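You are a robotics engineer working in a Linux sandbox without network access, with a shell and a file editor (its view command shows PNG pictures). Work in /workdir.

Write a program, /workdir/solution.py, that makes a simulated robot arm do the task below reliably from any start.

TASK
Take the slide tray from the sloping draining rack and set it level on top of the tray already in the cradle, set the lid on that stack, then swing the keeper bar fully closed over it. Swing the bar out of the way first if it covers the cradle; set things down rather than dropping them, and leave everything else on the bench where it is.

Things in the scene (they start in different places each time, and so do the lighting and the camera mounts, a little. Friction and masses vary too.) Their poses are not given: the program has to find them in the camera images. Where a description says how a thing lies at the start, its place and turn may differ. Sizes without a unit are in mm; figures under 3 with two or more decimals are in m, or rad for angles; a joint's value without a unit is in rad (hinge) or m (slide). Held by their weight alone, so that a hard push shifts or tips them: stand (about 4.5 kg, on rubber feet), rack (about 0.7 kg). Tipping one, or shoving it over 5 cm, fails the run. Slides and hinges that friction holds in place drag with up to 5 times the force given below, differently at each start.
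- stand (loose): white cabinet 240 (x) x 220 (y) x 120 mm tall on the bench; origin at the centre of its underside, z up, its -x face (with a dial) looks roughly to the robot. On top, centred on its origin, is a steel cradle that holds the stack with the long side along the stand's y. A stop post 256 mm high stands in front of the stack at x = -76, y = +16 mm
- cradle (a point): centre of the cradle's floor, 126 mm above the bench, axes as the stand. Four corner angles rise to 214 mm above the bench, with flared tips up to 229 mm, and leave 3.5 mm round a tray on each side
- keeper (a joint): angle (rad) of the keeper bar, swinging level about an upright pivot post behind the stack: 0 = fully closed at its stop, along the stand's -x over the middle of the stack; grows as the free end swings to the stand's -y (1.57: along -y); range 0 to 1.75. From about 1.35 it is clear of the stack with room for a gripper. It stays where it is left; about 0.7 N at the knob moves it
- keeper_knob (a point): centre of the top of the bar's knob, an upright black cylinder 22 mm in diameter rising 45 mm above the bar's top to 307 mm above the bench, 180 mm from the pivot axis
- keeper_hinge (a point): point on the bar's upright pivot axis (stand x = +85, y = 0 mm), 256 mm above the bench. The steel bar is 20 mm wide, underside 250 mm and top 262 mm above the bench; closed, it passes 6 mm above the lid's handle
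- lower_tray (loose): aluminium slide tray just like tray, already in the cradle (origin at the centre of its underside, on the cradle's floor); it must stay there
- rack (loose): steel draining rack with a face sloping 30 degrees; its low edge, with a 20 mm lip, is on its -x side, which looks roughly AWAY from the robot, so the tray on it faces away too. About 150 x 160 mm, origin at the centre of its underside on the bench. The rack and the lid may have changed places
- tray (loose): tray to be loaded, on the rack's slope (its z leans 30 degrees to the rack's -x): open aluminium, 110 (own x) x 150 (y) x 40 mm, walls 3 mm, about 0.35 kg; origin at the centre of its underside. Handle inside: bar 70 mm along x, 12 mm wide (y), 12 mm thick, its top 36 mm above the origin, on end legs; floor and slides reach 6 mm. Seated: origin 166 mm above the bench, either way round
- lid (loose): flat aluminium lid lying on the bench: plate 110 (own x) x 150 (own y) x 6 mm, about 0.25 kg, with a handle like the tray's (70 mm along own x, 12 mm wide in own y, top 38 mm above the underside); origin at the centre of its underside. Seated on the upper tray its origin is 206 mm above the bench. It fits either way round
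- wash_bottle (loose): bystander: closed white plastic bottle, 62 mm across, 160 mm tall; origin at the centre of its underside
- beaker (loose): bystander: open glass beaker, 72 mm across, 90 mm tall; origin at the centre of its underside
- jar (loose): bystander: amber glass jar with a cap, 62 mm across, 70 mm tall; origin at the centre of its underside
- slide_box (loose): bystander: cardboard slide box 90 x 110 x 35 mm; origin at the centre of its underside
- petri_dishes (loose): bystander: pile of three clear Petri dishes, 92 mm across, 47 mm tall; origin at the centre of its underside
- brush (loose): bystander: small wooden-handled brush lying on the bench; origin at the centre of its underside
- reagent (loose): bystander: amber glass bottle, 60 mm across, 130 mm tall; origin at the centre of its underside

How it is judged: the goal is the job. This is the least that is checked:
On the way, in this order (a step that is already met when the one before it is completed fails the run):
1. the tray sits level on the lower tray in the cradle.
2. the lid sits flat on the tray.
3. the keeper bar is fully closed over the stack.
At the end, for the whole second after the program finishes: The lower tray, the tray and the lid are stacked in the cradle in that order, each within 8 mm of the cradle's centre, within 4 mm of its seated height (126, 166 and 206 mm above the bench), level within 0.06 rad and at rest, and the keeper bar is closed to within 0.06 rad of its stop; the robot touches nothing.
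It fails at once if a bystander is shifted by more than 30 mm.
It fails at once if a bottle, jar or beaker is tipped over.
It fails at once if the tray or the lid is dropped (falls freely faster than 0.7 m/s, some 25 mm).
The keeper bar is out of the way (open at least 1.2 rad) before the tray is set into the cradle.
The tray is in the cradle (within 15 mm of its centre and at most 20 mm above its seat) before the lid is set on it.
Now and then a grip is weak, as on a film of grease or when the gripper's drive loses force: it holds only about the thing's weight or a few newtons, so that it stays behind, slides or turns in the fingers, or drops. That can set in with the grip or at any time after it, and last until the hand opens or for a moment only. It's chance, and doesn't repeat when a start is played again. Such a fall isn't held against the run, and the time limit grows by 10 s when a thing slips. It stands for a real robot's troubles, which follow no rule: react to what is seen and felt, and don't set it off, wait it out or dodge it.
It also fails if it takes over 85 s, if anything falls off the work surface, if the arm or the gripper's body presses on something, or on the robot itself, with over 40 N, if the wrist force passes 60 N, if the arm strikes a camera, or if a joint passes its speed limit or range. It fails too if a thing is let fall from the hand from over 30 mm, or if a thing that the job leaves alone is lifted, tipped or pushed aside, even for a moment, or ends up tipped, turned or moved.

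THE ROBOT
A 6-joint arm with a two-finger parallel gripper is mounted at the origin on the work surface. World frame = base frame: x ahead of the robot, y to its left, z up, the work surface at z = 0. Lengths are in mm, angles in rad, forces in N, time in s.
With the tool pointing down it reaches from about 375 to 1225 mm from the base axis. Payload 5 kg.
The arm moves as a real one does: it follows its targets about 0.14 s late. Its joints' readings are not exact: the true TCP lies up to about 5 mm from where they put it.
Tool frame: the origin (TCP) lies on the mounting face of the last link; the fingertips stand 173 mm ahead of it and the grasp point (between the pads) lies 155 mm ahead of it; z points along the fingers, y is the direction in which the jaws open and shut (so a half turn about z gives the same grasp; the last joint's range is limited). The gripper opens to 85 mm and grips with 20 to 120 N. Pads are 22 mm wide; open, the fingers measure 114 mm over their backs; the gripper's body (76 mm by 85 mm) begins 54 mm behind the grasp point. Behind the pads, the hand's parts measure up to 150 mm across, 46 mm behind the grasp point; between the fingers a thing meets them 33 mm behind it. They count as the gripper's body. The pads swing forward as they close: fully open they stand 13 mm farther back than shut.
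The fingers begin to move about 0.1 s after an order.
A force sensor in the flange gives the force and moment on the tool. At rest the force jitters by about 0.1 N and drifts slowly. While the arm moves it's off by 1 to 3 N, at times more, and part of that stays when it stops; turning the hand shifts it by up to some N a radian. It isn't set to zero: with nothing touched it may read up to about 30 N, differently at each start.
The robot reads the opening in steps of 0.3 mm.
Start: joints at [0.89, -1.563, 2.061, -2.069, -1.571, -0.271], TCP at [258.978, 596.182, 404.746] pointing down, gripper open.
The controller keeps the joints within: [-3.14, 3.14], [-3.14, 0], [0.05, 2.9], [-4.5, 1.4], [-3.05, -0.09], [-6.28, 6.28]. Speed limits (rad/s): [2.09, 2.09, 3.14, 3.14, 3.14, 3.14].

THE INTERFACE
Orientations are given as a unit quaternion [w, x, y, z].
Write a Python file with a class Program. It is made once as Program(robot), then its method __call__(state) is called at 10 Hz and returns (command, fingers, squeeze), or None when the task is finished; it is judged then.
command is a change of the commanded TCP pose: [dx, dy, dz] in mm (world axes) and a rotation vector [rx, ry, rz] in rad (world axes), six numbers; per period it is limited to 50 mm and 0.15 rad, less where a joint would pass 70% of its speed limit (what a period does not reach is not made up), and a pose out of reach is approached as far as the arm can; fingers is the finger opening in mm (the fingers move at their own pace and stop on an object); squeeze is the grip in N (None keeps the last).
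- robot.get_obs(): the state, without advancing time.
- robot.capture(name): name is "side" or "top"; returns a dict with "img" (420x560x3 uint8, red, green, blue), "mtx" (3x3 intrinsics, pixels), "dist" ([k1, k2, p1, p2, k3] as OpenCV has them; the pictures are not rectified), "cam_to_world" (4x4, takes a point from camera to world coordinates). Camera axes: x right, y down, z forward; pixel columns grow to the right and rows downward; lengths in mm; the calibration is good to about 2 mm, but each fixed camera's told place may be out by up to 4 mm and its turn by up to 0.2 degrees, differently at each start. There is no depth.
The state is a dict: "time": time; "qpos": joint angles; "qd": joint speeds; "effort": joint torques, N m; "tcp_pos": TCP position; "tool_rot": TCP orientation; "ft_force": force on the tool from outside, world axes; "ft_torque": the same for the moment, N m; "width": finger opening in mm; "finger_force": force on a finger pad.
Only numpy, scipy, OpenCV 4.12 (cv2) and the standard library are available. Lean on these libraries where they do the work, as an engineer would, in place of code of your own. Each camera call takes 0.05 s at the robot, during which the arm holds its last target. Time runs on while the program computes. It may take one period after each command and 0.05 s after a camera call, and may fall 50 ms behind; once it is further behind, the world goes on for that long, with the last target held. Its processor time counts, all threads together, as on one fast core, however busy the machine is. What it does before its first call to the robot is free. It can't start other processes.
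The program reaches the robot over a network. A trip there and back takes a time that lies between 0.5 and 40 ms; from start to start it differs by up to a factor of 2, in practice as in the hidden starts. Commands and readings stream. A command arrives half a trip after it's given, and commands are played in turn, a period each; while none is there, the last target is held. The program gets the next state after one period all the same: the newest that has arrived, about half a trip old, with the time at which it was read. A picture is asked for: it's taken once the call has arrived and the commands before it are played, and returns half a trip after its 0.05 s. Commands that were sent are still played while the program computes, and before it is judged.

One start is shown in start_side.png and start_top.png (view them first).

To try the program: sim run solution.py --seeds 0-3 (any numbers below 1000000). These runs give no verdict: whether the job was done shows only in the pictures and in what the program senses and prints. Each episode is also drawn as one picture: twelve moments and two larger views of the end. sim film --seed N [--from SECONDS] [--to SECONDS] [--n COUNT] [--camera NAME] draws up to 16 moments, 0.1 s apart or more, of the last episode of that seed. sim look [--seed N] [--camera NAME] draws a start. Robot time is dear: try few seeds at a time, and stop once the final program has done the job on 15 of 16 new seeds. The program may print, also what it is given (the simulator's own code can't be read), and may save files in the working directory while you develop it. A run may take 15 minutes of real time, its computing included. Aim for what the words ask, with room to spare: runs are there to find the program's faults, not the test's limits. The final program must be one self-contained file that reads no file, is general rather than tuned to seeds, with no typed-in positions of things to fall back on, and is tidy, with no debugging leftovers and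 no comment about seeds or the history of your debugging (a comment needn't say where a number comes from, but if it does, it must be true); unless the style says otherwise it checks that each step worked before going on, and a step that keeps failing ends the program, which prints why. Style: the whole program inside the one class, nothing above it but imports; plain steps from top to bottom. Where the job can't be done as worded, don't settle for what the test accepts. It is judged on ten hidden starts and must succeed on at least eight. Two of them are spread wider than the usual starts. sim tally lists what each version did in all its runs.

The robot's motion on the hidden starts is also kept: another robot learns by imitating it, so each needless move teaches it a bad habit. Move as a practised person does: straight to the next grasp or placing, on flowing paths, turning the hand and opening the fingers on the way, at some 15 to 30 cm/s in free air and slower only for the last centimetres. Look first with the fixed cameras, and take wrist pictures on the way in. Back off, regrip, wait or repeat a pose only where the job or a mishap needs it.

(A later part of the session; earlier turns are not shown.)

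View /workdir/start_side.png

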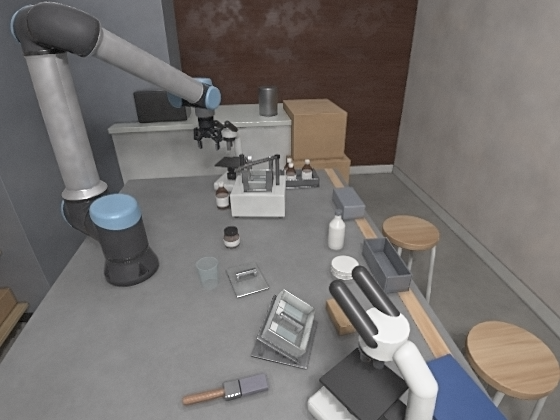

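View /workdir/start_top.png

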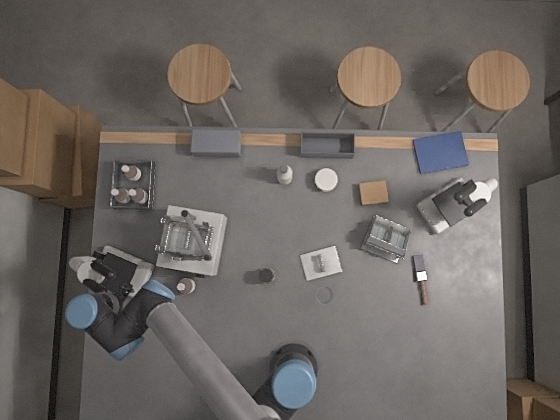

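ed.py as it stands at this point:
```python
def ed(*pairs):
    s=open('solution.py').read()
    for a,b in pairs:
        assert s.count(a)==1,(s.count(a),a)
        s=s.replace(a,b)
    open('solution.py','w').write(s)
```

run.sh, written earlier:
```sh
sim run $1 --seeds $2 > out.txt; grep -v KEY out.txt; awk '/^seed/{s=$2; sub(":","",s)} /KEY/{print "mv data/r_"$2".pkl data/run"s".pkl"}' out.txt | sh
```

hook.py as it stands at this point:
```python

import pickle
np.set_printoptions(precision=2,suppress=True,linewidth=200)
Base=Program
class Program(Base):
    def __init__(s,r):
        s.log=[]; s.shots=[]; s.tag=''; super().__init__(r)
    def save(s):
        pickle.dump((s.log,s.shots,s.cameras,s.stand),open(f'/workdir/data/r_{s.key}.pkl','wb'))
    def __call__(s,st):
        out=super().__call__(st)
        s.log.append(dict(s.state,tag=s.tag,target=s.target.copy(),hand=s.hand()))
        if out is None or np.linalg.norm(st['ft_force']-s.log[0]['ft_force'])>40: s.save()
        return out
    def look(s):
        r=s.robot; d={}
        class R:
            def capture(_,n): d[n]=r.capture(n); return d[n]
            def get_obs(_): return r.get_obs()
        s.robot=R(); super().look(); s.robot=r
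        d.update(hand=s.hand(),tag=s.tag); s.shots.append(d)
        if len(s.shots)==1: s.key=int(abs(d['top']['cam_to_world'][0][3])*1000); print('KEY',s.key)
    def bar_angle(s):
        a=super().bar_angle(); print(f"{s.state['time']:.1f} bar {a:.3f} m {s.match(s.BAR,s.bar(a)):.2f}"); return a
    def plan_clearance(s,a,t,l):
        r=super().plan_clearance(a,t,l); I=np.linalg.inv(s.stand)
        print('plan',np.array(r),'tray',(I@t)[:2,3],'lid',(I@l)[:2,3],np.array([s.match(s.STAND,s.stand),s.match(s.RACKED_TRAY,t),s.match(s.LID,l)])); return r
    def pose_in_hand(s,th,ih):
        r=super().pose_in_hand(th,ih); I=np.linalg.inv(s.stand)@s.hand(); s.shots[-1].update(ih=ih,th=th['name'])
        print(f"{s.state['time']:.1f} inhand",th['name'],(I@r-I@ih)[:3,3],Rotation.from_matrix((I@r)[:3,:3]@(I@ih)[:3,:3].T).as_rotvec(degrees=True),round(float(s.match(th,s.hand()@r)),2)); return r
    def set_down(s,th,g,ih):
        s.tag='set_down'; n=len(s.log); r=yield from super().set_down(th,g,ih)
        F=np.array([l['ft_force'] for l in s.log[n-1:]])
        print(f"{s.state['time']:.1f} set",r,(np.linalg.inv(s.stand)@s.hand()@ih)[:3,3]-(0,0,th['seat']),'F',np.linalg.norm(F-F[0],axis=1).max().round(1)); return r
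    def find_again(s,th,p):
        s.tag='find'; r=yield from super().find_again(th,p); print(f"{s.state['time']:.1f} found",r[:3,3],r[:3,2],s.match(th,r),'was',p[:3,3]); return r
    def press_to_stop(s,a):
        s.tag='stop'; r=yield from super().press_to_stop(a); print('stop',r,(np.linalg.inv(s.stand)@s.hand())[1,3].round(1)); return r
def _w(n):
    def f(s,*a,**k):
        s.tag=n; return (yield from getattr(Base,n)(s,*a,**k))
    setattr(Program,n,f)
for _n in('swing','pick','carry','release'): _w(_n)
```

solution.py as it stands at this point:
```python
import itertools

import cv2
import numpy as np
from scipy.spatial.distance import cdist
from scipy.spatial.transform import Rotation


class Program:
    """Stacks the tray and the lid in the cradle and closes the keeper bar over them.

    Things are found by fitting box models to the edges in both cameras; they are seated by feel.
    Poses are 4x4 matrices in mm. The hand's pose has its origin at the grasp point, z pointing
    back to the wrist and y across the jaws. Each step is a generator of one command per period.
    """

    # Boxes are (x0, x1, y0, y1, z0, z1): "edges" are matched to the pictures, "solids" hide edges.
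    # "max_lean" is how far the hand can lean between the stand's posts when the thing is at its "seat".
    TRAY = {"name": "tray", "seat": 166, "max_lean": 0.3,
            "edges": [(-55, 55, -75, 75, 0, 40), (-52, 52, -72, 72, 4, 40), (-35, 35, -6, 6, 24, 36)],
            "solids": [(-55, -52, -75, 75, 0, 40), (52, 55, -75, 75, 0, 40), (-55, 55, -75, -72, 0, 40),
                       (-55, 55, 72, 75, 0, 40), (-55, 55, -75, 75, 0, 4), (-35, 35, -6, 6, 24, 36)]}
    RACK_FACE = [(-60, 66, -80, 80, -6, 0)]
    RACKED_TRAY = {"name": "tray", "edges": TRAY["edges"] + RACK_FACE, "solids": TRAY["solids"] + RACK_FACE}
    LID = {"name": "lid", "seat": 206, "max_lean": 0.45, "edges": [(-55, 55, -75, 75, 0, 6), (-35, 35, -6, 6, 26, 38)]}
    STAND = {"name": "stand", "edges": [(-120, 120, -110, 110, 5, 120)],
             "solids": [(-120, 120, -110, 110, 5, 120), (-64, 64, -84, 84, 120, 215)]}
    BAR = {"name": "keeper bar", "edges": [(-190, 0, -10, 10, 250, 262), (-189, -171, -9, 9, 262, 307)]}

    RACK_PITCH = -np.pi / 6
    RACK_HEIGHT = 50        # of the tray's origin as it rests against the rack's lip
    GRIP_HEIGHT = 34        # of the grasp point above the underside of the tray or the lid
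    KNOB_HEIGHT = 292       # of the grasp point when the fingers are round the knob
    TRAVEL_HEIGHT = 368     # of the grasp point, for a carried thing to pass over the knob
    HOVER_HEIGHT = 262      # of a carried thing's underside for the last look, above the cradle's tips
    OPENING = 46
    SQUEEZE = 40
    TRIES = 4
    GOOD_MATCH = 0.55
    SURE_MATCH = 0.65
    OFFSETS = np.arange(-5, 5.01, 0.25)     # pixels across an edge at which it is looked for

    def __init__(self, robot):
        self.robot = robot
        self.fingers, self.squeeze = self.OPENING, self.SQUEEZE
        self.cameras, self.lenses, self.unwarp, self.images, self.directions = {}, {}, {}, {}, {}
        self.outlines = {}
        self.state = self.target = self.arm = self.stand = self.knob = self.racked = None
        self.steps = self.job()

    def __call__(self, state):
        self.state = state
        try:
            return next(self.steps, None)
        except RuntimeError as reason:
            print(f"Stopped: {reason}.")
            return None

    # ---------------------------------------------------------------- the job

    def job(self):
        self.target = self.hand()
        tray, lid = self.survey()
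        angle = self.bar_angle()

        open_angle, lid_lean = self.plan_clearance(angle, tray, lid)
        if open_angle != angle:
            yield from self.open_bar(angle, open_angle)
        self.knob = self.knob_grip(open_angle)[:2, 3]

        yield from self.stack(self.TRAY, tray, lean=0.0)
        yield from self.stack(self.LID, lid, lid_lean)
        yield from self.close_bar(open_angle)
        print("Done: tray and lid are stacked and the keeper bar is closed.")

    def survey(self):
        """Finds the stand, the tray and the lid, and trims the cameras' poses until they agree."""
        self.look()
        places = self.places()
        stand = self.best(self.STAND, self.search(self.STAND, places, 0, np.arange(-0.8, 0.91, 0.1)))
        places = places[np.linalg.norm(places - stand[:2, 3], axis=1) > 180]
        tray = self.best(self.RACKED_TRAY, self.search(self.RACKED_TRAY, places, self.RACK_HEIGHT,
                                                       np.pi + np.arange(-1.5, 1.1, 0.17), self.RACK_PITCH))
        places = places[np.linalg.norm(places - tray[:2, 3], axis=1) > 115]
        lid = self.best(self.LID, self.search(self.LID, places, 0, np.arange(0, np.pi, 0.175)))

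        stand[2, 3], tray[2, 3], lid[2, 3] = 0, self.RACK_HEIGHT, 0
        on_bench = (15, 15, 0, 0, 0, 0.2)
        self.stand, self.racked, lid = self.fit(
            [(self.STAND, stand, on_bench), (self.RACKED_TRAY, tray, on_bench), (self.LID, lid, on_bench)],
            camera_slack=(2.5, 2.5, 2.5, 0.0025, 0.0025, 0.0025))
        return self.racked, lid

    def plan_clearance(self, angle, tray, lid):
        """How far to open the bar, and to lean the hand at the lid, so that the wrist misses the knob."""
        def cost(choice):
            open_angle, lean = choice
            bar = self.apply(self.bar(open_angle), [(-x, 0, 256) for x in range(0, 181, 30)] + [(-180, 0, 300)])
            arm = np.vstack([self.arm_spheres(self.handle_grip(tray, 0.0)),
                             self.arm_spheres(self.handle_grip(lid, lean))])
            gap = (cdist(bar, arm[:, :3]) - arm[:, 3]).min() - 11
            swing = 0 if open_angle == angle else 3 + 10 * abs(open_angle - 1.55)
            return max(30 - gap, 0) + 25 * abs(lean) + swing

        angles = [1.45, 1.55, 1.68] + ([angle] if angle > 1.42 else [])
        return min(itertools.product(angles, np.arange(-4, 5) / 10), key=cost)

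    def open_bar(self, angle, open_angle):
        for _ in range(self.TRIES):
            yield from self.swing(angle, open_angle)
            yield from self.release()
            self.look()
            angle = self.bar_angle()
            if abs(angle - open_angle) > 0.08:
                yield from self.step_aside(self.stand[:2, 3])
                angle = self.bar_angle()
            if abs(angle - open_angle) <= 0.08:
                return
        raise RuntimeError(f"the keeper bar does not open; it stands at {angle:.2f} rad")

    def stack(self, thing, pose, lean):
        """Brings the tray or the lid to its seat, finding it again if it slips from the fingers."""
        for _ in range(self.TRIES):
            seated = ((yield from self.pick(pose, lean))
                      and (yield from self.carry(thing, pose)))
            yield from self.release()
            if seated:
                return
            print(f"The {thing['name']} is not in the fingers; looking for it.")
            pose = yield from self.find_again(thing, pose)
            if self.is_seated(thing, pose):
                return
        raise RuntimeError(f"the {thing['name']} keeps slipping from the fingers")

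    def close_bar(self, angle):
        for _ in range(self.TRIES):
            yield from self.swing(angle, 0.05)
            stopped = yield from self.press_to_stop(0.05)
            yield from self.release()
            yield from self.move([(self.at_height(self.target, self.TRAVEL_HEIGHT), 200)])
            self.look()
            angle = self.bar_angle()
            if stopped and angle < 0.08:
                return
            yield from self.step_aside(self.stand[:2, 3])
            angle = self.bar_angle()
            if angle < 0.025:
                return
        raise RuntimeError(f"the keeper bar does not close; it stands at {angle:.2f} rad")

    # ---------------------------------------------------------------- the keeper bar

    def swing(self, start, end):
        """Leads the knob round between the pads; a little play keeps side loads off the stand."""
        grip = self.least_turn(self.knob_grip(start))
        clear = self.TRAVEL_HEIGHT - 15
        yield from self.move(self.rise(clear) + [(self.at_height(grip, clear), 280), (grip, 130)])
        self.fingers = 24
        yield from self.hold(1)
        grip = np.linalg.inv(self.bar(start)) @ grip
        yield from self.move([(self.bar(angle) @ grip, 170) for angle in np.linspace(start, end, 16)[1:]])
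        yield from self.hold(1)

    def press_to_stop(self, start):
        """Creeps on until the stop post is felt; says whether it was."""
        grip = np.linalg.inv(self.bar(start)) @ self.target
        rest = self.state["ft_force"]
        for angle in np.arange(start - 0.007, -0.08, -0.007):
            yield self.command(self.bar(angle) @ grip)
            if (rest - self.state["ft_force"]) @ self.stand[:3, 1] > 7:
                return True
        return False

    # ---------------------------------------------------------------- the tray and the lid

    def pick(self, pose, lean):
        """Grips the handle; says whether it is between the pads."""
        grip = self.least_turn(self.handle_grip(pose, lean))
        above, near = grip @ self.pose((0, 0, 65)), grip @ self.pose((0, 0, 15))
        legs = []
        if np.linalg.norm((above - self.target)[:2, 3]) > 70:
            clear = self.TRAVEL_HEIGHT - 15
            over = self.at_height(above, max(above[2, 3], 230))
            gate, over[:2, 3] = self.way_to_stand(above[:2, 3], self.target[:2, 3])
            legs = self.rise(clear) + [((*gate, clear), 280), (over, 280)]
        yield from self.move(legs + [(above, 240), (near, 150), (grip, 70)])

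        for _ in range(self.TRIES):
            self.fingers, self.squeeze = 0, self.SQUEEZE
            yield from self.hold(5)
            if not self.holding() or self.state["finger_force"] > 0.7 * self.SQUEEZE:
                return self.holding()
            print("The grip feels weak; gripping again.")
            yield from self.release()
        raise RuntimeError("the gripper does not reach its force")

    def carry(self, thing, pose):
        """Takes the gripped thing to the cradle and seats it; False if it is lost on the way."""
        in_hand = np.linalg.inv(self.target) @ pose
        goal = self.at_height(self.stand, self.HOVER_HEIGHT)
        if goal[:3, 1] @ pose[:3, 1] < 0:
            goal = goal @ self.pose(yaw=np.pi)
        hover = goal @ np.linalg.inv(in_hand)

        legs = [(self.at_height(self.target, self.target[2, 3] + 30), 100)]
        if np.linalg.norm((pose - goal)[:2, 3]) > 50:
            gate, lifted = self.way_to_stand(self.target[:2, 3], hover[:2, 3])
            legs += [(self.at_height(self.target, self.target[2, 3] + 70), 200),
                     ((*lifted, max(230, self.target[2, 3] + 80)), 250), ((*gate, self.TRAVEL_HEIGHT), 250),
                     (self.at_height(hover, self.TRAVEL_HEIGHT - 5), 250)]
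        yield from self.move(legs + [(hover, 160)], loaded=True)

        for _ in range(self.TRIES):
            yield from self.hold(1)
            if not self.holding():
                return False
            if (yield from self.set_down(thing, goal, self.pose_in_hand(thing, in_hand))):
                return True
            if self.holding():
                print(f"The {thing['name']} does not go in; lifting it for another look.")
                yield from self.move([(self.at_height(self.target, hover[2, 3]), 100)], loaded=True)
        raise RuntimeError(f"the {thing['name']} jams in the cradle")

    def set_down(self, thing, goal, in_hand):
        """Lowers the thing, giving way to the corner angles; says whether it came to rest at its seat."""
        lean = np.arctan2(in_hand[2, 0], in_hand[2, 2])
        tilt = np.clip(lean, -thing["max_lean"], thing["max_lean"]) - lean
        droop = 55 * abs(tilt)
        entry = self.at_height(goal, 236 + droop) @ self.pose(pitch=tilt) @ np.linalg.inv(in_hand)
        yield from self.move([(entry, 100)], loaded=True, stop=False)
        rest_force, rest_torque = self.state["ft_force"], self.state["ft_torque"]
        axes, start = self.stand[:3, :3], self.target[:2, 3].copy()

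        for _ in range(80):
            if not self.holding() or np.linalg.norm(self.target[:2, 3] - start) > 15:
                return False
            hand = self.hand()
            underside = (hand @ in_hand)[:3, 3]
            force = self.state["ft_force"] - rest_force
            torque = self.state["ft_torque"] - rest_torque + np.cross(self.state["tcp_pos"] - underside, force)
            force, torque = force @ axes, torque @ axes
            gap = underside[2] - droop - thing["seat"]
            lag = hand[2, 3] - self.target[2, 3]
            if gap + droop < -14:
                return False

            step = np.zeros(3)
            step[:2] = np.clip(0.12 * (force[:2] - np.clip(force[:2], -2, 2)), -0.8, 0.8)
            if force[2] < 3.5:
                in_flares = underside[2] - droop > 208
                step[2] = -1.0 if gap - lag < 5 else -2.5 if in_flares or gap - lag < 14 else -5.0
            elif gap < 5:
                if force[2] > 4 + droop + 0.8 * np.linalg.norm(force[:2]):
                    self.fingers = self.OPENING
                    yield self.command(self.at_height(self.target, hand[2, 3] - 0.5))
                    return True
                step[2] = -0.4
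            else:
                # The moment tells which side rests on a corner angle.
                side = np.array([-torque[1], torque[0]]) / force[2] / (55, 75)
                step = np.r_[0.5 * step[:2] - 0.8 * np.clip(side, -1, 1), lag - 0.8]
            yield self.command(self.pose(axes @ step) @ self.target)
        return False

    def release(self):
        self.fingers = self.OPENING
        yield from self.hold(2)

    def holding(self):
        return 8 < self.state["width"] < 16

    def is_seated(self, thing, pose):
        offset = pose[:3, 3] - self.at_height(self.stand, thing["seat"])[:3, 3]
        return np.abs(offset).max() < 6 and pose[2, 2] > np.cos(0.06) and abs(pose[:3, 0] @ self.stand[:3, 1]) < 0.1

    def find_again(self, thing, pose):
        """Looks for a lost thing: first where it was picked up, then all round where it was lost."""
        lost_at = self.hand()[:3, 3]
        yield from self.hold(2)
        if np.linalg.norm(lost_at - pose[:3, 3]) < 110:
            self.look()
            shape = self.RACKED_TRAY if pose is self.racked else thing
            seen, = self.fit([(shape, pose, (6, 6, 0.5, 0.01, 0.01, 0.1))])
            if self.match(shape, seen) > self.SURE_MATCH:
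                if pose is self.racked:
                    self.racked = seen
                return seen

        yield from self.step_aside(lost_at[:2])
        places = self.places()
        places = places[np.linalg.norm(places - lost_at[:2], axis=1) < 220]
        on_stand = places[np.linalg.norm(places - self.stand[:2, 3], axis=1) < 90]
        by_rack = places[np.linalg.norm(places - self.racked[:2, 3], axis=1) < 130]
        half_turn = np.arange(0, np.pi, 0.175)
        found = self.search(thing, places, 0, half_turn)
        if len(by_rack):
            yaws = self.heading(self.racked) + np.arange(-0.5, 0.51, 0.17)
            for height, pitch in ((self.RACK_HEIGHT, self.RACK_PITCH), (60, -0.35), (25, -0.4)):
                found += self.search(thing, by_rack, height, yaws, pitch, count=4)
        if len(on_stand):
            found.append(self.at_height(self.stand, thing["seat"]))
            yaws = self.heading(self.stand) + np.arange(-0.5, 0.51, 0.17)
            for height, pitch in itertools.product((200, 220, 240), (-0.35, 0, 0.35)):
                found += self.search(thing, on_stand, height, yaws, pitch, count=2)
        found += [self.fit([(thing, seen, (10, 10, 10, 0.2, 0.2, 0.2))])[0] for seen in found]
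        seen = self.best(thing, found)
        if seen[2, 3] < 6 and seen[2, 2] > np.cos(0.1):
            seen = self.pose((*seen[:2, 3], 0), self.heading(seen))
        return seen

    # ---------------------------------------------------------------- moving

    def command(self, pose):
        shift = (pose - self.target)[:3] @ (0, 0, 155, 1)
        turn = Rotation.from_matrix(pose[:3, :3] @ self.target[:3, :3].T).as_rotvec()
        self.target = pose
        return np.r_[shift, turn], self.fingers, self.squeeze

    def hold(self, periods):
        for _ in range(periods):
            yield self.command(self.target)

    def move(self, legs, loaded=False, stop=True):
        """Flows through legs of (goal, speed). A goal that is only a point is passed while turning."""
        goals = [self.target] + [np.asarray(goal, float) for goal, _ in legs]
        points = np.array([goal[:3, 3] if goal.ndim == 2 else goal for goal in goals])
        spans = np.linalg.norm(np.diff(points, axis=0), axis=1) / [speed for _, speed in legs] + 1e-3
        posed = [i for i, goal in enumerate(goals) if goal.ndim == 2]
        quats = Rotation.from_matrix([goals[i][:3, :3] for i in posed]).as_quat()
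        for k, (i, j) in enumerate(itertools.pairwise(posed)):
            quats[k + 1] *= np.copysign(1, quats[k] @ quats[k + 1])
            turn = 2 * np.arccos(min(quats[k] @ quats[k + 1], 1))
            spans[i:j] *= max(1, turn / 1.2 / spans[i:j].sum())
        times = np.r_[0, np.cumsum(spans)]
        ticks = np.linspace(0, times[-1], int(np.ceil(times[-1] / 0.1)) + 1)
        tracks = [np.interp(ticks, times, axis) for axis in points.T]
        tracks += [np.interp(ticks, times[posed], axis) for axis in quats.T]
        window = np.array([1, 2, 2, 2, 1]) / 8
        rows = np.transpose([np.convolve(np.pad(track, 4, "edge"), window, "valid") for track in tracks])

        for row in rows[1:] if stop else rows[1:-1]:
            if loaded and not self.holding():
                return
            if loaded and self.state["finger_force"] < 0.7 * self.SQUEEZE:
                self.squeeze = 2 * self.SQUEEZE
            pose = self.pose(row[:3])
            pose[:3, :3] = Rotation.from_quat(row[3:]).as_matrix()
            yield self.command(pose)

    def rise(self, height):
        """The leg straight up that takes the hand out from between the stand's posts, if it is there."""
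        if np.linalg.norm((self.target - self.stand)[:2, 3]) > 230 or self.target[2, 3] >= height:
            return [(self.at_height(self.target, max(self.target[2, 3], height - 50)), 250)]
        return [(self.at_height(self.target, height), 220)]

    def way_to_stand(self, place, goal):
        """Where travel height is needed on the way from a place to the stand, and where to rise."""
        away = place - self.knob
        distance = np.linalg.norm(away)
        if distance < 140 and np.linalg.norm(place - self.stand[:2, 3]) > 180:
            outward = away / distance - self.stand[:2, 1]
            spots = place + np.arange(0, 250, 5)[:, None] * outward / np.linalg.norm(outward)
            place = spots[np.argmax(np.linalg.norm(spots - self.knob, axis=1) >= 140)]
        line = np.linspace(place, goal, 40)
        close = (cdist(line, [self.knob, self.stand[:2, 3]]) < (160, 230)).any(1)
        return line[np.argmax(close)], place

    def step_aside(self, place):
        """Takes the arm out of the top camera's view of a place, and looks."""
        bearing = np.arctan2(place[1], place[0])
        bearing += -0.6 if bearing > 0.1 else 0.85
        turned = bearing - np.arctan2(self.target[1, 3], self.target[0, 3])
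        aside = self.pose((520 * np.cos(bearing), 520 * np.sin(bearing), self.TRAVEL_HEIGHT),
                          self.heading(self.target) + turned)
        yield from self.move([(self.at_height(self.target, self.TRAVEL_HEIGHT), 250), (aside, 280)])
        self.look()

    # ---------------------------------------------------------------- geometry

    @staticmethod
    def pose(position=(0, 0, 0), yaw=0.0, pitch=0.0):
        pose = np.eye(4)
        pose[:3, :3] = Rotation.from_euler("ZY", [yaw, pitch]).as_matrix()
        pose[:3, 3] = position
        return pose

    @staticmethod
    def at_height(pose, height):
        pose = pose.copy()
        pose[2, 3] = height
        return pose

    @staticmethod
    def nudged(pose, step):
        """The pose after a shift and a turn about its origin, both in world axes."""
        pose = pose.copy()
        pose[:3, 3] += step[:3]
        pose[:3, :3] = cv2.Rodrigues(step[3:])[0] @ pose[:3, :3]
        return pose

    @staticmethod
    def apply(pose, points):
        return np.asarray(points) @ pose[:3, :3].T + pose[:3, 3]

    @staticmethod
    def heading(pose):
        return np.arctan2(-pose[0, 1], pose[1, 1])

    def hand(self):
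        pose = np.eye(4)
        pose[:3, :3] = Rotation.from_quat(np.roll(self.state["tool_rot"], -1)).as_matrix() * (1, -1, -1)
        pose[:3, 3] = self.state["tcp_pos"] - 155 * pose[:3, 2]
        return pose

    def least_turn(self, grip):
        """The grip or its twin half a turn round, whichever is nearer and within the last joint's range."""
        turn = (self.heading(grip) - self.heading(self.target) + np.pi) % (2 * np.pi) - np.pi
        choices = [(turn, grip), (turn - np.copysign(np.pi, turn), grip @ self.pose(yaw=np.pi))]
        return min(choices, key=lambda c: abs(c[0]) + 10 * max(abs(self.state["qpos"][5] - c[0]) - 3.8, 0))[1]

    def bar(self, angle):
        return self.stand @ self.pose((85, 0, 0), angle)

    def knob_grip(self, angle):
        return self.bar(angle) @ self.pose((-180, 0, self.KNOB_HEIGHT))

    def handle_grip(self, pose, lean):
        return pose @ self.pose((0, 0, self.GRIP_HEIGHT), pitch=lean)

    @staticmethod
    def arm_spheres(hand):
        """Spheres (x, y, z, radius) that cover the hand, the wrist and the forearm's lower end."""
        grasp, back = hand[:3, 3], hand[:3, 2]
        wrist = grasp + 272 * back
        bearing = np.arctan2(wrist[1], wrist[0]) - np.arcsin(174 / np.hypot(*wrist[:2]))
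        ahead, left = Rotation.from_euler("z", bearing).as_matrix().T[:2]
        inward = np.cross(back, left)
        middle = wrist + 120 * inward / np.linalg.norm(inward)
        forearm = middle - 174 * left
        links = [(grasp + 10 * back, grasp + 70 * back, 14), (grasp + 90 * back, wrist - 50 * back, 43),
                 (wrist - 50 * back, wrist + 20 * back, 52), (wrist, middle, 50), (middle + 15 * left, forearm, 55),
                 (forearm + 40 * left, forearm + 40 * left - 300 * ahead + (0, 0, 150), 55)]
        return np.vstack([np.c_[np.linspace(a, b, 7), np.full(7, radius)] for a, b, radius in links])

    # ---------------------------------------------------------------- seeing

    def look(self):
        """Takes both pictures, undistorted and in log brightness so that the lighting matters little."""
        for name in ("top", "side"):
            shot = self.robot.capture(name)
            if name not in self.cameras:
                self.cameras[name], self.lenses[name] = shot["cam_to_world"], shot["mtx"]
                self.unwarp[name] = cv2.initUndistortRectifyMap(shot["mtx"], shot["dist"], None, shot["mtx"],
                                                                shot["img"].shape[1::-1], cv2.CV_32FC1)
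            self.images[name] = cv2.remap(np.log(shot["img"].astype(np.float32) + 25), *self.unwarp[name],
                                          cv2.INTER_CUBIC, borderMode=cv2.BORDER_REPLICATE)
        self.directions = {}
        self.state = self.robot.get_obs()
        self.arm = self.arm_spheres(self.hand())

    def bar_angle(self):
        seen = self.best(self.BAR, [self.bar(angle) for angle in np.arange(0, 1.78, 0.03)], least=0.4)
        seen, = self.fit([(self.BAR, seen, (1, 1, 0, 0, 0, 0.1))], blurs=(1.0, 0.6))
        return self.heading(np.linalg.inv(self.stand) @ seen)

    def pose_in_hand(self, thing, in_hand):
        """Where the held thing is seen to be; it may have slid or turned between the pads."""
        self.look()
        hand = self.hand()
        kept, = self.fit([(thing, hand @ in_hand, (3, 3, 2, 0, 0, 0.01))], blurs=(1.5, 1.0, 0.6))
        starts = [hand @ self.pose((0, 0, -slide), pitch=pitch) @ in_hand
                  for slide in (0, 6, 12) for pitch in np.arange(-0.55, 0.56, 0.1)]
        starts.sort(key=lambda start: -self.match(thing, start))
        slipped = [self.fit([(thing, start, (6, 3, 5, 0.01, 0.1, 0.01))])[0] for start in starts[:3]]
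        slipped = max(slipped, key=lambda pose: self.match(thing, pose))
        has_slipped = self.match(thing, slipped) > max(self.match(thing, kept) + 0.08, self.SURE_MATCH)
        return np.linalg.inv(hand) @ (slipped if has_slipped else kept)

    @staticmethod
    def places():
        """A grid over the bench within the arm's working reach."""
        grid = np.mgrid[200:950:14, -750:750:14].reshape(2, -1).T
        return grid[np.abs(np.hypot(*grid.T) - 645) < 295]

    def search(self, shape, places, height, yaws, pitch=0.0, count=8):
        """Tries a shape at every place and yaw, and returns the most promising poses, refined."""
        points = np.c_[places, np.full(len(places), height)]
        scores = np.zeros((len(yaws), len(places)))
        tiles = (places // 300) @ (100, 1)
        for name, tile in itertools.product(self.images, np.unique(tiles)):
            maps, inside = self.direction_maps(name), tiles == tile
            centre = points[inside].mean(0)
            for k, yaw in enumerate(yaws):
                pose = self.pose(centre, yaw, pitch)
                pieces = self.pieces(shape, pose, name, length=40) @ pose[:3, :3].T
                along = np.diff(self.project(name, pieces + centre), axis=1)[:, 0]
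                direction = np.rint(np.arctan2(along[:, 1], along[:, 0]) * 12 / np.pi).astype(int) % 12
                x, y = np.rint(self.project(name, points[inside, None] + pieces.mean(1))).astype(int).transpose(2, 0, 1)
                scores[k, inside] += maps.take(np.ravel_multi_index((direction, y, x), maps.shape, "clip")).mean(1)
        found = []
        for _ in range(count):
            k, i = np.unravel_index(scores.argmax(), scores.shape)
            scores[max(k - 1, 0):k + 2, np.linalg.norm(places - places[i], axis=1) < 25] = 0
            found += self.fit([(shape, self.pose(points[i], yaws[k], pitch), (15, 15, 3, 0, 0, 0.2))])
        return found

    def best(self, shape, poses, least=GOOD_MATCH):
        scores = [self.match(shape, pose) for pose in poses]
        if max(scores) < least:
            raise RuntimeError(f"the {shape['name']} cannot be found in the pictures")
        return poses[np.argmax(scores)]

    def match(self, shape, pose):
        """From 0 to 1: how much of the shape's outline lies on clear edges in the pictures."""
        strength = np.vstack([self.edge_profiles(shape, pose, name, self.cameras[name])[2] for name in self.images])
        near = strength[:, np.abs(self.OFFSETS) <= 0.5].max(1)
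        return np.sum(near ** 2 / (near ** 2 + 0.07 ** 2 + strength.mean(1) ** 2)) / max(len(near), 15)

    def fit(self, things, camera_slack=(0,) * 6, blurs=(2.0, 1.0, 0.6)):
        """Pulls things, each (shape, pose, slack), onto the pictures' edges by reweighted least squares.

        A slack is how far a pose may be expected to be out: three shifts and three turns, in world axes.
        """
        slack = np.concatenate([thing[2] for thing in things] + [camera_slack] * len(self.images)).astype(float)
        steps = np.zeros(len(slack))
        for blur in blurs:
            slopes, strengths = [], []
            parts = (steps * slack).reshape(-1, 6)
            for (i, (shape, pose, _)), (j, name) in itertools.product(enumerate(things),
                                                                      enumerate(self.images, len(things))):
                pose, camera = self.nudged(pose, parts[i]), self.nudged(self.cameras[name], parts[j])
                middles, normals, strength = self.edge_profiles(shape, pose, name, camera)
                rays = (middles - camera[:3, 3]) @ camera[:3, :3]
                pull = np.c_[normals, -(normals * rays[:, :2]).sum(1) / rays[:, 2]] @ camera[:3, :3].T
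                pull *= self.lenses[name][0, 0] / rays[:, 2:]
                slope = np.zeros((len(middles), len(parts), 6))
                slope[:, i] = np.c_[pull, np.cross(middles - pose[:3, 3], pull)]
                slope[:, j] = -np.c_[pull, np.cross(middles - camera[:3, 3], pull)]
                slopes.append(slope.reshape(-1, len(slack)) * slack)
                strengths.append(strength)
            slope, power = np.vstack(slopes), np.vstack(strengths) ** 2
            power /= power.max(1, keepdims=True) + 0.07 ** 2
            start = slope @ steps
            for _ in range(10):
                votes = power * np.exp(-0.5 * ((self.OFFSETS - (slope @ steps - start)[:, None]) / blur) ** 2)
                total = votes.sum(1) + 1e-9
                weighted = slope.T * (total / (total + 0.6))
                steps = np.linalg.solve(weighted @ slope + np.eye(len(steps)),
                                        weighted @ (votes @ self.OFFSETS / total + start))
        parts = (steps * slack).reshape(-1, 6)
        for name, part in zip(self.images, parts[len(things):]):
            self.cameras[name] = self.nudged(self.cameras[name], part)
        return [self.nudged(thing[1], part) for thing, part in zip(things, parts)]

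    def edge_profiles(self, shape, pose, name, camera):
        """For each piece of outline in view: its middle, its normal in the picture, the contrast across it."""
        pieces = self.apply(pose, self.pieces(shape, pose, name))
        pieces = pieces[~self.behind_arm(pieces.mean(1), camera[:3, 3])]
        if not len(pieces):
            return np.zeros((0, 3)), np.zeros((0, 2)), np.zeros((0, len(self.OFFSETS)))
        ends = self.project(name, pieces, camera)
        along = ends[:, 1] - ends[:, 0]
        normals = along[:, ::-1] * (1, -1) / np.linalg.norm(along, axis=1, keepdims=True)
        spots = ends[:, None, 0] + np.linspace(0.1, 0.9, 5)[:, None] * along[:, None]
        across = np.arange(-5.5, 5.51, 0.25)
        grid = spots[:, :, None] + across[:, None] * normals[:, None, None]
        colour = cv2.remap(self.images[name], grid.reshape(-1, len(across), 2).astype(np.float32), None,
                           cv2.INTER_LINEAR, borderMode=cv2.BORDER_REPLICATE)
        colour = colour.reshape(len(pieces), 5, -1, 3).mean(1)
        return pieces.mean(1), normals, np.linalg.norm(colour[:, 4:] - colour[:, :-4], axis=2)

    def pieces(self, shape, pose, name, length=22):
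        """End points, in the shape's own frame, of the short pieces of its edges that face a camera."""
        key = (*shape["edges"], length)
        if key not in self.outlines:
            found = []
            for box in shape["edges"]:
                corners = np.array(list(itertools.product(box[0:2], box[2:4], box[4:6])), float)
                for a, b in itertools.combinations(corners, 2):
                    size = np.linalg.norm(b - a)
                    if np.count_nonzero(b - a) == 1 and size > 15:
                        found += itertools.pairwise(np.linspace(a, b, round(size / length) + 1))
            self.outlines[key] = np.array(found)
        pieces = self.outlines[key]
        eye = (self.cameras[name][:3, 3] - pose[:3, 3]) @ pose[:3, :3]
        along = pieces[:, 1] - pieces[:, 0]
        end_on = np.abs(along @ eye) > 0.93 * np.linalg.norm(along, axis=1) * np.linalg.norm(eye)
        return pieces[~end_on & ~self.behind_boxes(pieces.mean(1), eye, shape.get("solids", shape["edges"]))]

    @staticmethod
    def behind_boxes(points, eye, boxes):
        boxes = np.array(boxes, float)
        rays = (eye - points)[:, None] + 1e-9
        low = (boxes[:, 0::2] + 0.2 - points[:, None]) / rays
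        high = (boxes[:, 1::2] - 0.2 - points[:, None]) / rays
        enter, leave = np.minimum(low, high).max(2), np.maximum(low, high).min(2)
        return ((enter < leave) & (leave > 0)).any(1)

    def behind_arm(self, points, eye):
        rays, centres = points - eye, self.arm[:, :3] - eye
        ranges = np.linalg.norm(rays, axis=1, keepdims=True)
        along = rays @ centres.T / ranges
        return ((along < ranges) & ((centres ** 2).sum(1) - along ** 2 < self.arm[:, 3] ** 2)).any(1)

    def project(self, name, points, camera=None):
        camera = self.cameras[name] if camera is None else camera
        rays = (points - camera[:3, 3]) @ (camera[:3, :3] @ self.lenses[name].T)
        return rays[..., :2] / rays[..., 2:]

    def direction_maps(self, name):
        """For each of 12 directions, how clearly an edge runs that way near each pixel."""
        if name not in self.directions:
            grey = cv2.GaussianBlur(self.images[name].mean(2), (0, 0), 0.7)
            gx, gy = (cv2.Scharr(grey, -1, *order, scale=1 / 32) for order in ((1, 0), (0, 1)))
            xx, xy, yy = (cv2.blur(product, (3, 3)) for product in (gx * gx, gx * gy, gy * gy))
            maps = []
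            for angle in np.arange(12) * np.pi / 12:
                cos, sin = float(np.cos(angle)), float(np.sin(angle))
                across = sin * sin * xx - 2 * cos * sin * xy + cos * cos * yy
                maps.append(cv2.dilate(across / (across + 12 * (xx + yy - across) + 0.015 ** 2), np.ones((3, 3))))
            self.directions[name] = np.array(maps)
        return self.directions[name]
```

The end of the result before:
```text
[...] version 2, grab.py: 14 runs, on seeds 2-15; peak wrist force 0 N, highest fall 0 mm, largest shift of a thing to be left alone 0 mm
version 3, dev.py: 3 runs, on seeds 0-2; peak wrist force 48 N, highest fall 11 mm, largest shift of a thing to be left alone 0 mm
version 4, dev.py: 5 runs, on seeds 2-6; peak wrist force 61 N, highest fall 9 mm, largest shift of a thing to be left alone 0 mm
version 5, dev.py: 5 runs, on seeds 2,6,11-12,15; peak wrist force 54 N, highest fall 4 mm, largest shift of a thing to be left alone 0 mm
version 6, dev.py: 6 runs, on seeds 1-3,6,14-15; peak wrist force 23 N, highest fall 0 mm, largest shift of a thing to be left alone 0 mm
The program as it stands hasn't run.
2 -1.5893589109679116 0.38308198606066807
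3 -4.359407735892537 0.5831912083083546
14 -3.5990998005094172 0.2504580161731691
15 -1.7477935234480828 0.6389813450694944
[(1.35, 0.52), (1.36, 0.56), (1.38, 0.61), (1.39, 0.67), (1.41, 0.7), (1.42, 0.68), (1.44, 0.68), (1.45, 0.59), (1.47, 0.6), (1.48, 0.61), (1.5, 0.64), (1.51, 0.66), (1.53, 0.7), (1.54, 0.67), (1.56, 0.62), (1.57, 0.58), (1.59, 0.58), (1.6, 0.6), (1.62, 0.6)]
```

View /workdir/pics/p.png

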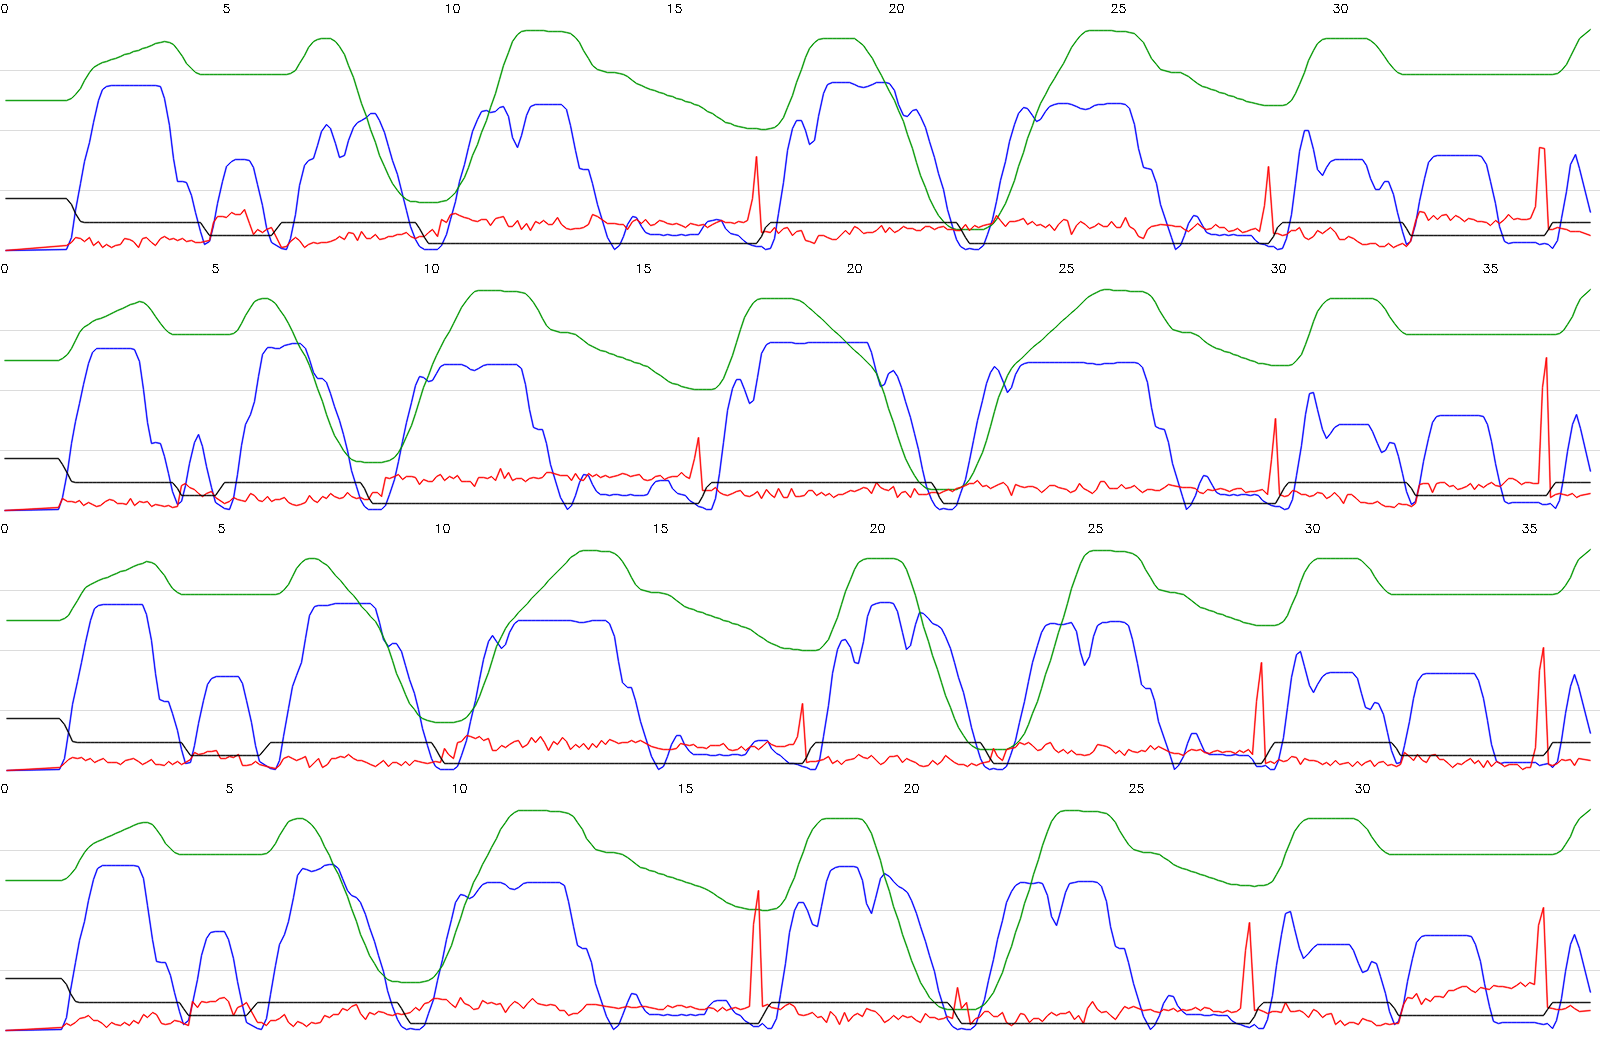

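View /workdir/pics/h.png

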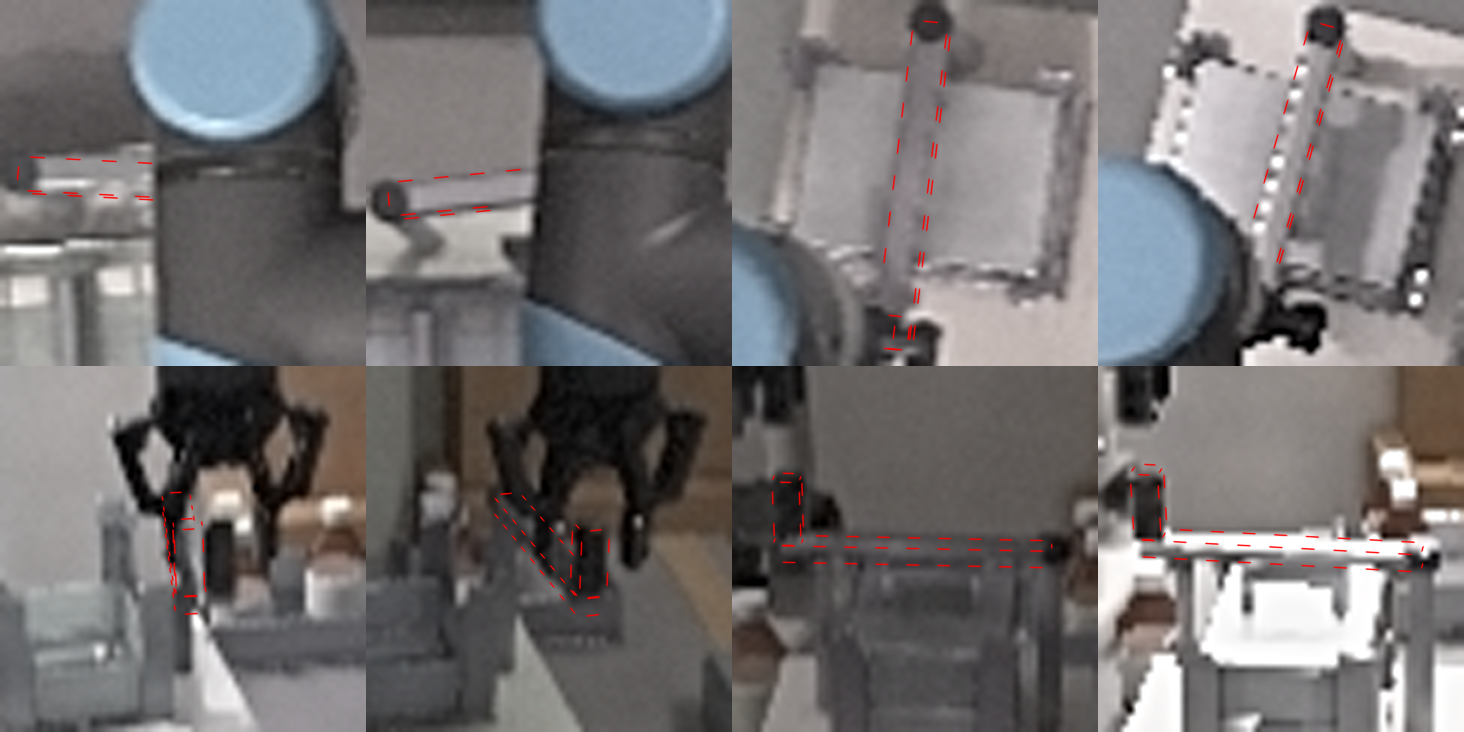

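```bash
cd /workdir; python3 - <<'E'
from ed import ed
s=open('solution.py').read()
def between(a,b): return s[s.index(a):s.index(b)]
ed((between('        open_angle, lid_lean = self.plan','        print("Done'),'''        self.open_angle = self.plan_opening(angle, tray, lid)
        if self.open_angle != angle:
            yield from self.open_bar(angle)
        yield from self.stack(self.TRAY, tray)
        yield from self.stack(self.LID, lid)
        yield from self.close_bar(self.open_angle)
'''),
('''        angle = self.bar_angle()

        self.open''','''        angle = self.bar_angle()
        self.open'''),
(between('    def plan_clearance','    # ---------------------------------------------------------------- the keeper bar'),
'''    def plan_opening(self, angle, tray, lid):
        """The bar's angle that frees the cradle and keeps the knob away from the wrist at both grasps."""
        def cost(open_angle):
            swing = 0 if open_angle == angle else 3 + 10 * abs(open_angle - 1.55)
            return swing + self.plan_grip(self.TRAY, tray, open_angle)[1] + self.plan_grip(self.LID, lid, open_angle)[1]

        return min([1.45, 1.55, 1.68] + ([angle] if angle > 1.4 else []), key=cost)

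    def plan_grip(self, thing, pose, open_angle):
        """The grip on a handle, leaning along it if the wrist would come near the bar, and its cost."""
        bar = self.apply(self.bar(open_angle), [(-x, 0, 256) for x in range(0, 181, 30)] + [(-180, 0, 300)])
        choices = []
        for lean in np.linspace(-0.9, 0.9, 9) * thing["max_lean"]:
            grip = pose @ self.pose((0, 0, self.GRIP_HEIGHT), pitch=lean)
            arm = self.arm_spheres(grip)
            gap = (cdist(bar, arm[:, :3]) - arm[:, 3]).min() - 11
            choices.append((grip, max(25 - gap, 0) + 25 * abs(lean)))
        return min(choices, key=lambda choice: choice[1])

    def open_bar(self, angle):
        for _ in range(self.TRIES):
            yield from self.swing(angle, self.open_angle)
            yield from self.hold(1)
            yield from self.release()
            self.look()
            if abs(self.bar_angle(self.open_angle) - self.open_angle) < 0.08:
                return
            yield from self.step_aside(self.stand[:2, 3])
            angle = self.bar_angle()
            if abs(angle - self.open_angle) < 0.05:
                return
        raise RuntimeError(f"the keeper bar does not open; it stands at {angle:.2f} rad")

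    def stack(self, thing, pose):
        """Brings the tray or the lid to its seat, finding it again if it slips from the fingers."""
        for _ in range(self.TRIES):
            seated = (yield from self.pick(thing, pose)) and (yield from self.carry(thing, pose))
            yield from self.release()
            if seated:
                return
            print(f"The {thing['name']} is not in the fingers; looking for it.")
            pose = yield from self.find_again(thing, pose)
            if self.is_seated(thing, pose):
                return
        raise RuntimeError(f"the {thing['name']} keeps slipping from the fingers")

    def close_bar(self, angle):
        for _ in range(self.TRIES):
            yield from self.swing(angle, 0.04)
            stopped = yield from self.press_to_stop(0.04)
            yield from self.release()
            yield from self.move([(self.at_height(self.target, self.TRAVEL_HEIGHT), 200)])
            self.look()
            if stopped and self.bar_angle(0.0) < 0.07:
                return
            yield from self.step_aside(self.stand[:2, 3])
            angle = self.bar_angle()
            if angle < 0.025:
                return
        raise RuntimeError(f"the keeper bar does not close; it stands at {angle:.2f} rad")

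'''),
('''np.linspace(start, end, 16)[1:]])
        yield from self.hold(1)
''','''np.linspace(start, end, 16)[1:]])
'''),
(between('        for angle in np.arange(start - 0.007','    # ---------------------------------------------------------------- the tray and'),
'''        for angle in np.arange(start - 0.005, -0.08, -0.005):
            yield self.command(self.bar(angle) @ grip)
            if (rest - self.state["ft_force"]) @ self.stand[:3, 1] > 5.5:
                self.fingers = self.OPENING
                yield self.command(self.bar(angle + 0.01) @ grip)
                return True
        return False

'''),
('def pick(self, pose, lean)','def pick(self, thing, pose)'),
('self.least_turn(self.handle_grip(pose, lean))','self.least_turn(self.plan_grip(thing, pose, self.open_angle)[0])'),
(between('    def handle_grip','    @staticmethod\n    def arm_spheres'),''),
('self.knob = self.racked','self.open_angle = self.racked'),
('        away = place - self.knob\n','        knob = self.knob_grip(self.open_angle)[:2, 3]\n        away = place - knob\n'),
('spots - self.knob','spots - knob'),('[self.knob, self','[knob, self'),
('self.at_height(self.target, self.target[2, 3] + 70), 200','self.at_height(self.target, max(150, self.target[2, 3] + 60)), 220'),
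('''    def bar_angle(self):
        seen = self.best(self.BAR, [self.bar(angle) for angle in np.arange(0, 1.78, 0.03)], least=0.4)
''','''    def bar_angle(self, expected=np.inf):
        angles = np.arange(0, 1.78, 0.025)
        seen = self.best(self.BAR, [self.bar(angle) for angle in angles], np.abs(angles - expected) < 0.05, least=0.4)
'''),
('''    def best(self, shape, poses, least=GOOD_MATCH):
        scores = [self.match(shape, pose) for pose in poses]
''','''    def best(self, shape, poses, likely=False, least=GOOD_MATCH):
        """The pose that matches best; those marked as likely win a close call."""
        scores = np.array([self.match(shape, pose) for pose in poses]) + 0.06 * np.asarray(likely)
'''),
(between('        yield from self.step_aside(lost_at[:2])','    # ---------------------------------------------------------------- moving'),
'''        yield from self.step_aside(lost_at[:2])
        seen = self.search_around(thing, lost_at[:2])
        if np.linalg.norm(lost_at[:2] - self.stand[:2, 3]) < 300:
            angle = self.bar_angle(self.open_angle)
            if abs(angle - self.open_angle) > 0.08:
                yield from self.open_bar(angle)
        return seen

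    def search_around(self, thing, spot):
        """The pose of a thing that fell near a spot: on the bench, on the rack or on the cradle."""
        places = self.places()
        distances = cdist(places, [spot, self.racked[:2, 3], self.stand[:2, 3]])
        near, by_rack, on_stand = (distances < (220, 130, 90)).T
        found = self.search(thing, places[near], 0, np.arange(0, np.pi, 0.175))
        askew = np.arange(-0.51, 0.52, 0.17)
        if (near & by_rack).any():
            for height, pitch in ((self.RACK_HEIGHT, self.RACK_PITCH), (60, -0.35), (25, -0.4)):
                found += self.search(thing, places[by_rack], height, self.heading(self.racked) + askew, pitch, 4)
        if (near & on_stand).any():
            found.append(self.at_height(self.stand, thing["seat"]))
            for height, pitch in itertools.product((200, 220, 240), (-0.35, 0, 0.35)):
                found += self.search(thing, places[on_stand], height, self.heading(self.stand) + askew, pitch, 2)
        found += [self.fit([(thing, seen, (10, 10, 10, 0.2, 0.2, 0.2))])[0] for seen in found]
        found = [seen for seen in found if seen[2, 3] > 155 or np.linalg.norm((seen - self.stand)[:2, 3]) > 140]
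        seen = self.best(thing, found, [self.is_seated(thing, seen) for seen in found], least=self.SURE_MATCH)
        if seen[2, 3] < 6 and seen[2, 2] > np.cos(0.1):
            seen = self.pose((*seen[:2, 3], 0), self.heading(seen))
        return seen

'''),
('        if max(scores) < least:','        if scores.max(initial=0) < least:'),
('''        self.fingers = self.OPENING
        yield from self.hold(2)
''','''        periods = 1 if self.fingers == self.OPENING else 2
        self.fingers = self.OPENING
        yield from self.hold(periods)
'''))
h=open('hook.py').read()
h=h.replace('def bar_angle(s)','def bar_angle(s,*e)').replace('super().bar_angle()','super().bar_angle(*e)').replace('plan_clearance','plan_opening')
open('hook.py','w').write(h)
E
cat > inj.py <<'E'

B2=Program
class Program(B2):
    done=(); n=0; cur=None
    def carry(s,th,p):
        s.cur=th['name']; s.z0=s.target[2,3]; return (yield from super().carry(th,p))
    def __call__(s,st):
        if s.n: st=dict(st,width=0.0)
        out=super().__call__(st)
        if out is None: return
        z=s.hand()[2,3]
        for k,(nm,tag,c) in enumerate(EVENTS):
            if k not in s.done and s.cur==nm and s.tag==tag and not s.n and out[1]==0:
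                if c(z,s.z0): s.done+=(k,); s.n=3; print(f"{st['time']:.1f} INJECT",k)
                break
        if s.n: s.n-=1; return out[0],max(out[1],30),out[2]
        return out
E
(cat solution.py hook.py inj.py; echo "EVENTS=[('tray','carry',lambda z,a:z>a+1),('lid','carry',lambda z,a:z>a+1),('tray','set_down',lambda z,a:z<222),('lid','set_down',lambda z,a:z<260)]") > dev.py; sh run.sh dev.py 8-9
(cat solution.py hook.py inj.py; echo "EVENTS=[('tray','carry',lambda z,a:z>a+25),('lid','carry',lambda z,a:z>a+170)]") > dev.py; sh run.sh dev.py 7
```

```text
seed 8: ran (51.35 s, 3.68 s of it while the program computed)
  peaks (forces smoothed over 0.04 s; joint_speed as a share of its limit): {'wrist_N': 16.28, 'joint_speed': 0.5}
  printed:
    0.1 bar 0.905 m 0.75
    plan 1.55 tray [ -73.43 -271.94] lid [   0.29 -568.49] [0.84 0.77 0.88]
    6.3 bar 1.534 m 0.71
    9.8 INJECT 0
    The tray is not in the fingers; looking for it.
    10.6 found [432.47 -50.58  50.01] [ 0.43 -0.27  0.86] 0.79690665 was [433.14 -49.57  50.  ]
    15.8 inhand tray [-1.29  0.19  0.54] [ 0. -0.  0.] 0.76
    18.4 INJECT 2
    18.5 set False [-0.37 -0.02 13.5 ] F 1.4
    The tray is not in the fingers; looking for it.
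    21.4 bar 1.536 m 0.71
    21.4 found [488.88 210.76 234.84] [ 0.14 -0.01  0.99] 0.7163093 was [432.47 -50.58  50.01]
    The tray is not in the fingers; looking for it.
    27.6 bar 1.536 m 0.73
    27.6 found [496.05 218.72 171.71] [0.01 0.03 1.  ] 0.69977033 was [488.88 210.76 234.84]
    32.1 INJECT 1
    The lid is not in the fingers; looking for it.
    32.8 found [ 512.42 -345.05    0.02] [-0.  0.  1.] 0.85758674 was [ 513.98 -344.25    0.  ]
    39.1 inhand lid [ 1.01 -0.2   0.62] [ 0.    0.   -0.03] 0.73
    40.3 INJECT 3
    40.4 set False [-0.12 -0.02 17.23] F 1.7
    The lid is not in the fingers; looking for it.
    43.0 bar 1.536 m 0.72
    43.0 found [500.11 222.11 210.74] [0.04 0.01 1.  ] 0.779127 was [ 512.42 -345.05    0.02]
    stop True 4.1
    50.0 bar 0.008 m 0.69
    Done: tray and lid are stacked and the keeper bar is closed.
seed 9: ran (66.66 s, 2.94 s of it while the program computed)
  peaks (forces smoothed over 0.04 s; joint_speed as a share of its limit): {'wrist_N': 16.26, 'joint_speed': 0.49}
  printed:
    0.1 bar 1.219 m 0.78
    plan 1.55 tray [  15.78 -273.56] lid [  30.84 -639.19] [0.79 0.75 0.89]
    5.9 bar 1.536 m 0.82
    9.7 INJECT 0
    The tray is not in the fingers; looking for it.
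    10.4 found [493.09 -10.65  50.13] [ 0.49 -0.11  0.87] 0.7261559 was [492.67  -9.99  50.  ]
    15.8 inhand tray [-1.98 -1.08 -2.68] [-0.    0.    0.21] 0.75
    18.4 INJECT 2
    18.5 set False [-0.37 -0.1  12.06] F 1.3
    The tray is not in the fingers; looking for it.
    21.4 bar 1.535 m 0.73
    21.4 found [477.6 258.9 183.7] [-0.14  0.08  0.99] 0.7052043 was [493.09 -10.65  50.13]
    26.4 inhand tray [-4.02 -3.27 -1.72] [-0.   0.  -0.1] 0.7
    35.1 set False [-4.9  -2.96 16.06] F 12.0
    The tray does not go in; lifting it for another look.
    36.5 inhand tray [ -3.67  -0.69 -16.3 ] [ 0.48  2.18 -0.06] 0.77
    39.8 set True [0.46 0.11 0.94] F 14.7
    45.2 INJECT 1
    The lid is not in the fingers; looking for it.
    45.9 found [ 513.75 -370.31    0.01] [0. 0. 1.] 0.8682174 was [ 514.86 -375.26    0.  ]
    54.7 inhand lid [-0.44  0.14  0.36] [-0.   -0.   -0.04] 0.86
    55.9 INJECT 3
    56.0 set False [-0.15 -0.02 17.04] F 1.3
    The lid is not in the fingers; looking for it.
    58.7 bar 1.534 m 0.74
    58.7 found [472.38 263.8  210.02] [0.   0.01 1.  ] 0.8190222 was [ 513.75 -370.31    0.01]
    stop True 1.5
    65.3 bar -0.031 m 0.77
    Done: tray and lid are stacked and the keeper bar is closed.
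seed 8 drawn, picture: /workdir/pics/film_37_8.png
seed 9 drawn, picture: /workdir/pics/film_37_9.png
2 run
seed 7: ran (49.53 s, 1.68 s of it while the program computed)
  peaks (forces smoothed over 0.04 s; joint_speed as a share of its limit): {'wrist_N': 20.13, 'joint_speed': 0.48}
  printed:
    0.1 bar 1.193 m 0.77
    plan 1.55 tray [ 129.87 -720.18] lid [  65.66 -466.39] [0.84 0.74 0.85]
    5.6 bar 1.510 m 0.75
    10.4 INJECT 0
    The tray is not in the fingers; looking for it.
    11.1 found [ 493.99 -419.25   49.92] [ 0.49 -0.07  0.87] 0.7419313 was [ 493.88 -419.99   50.  ]
    17.8 inhand tray [-2.78 -0.21 -0.29] [ 0.   -0.   -0.11] 0.71
    21.2 set True [ 0.5   0.29 -0.02] F 12.7
    27.2 INJECT 1
    The lid is not in the fingers; looking for it.
    30.4 found [ 463.55 -113.65    0.  ] [0. 0. 1.] 0.8358018 was [ 473.78 -158.98    0.  ]
    38.5 inhand lid [-1.74 -0.24 -0.36] [-0.   -0.   -0.05] 0.75
    40.7 set True [0.57 0.31 1.13] F 11.7
    stop True 3.2
    48.1 bar -0.011 m 0.69
    Done: tray and lid are stacked and the keeper bar is closed.
seed 7 drawn, picture: /workdir/pics/film_38_7.png
1 run
```

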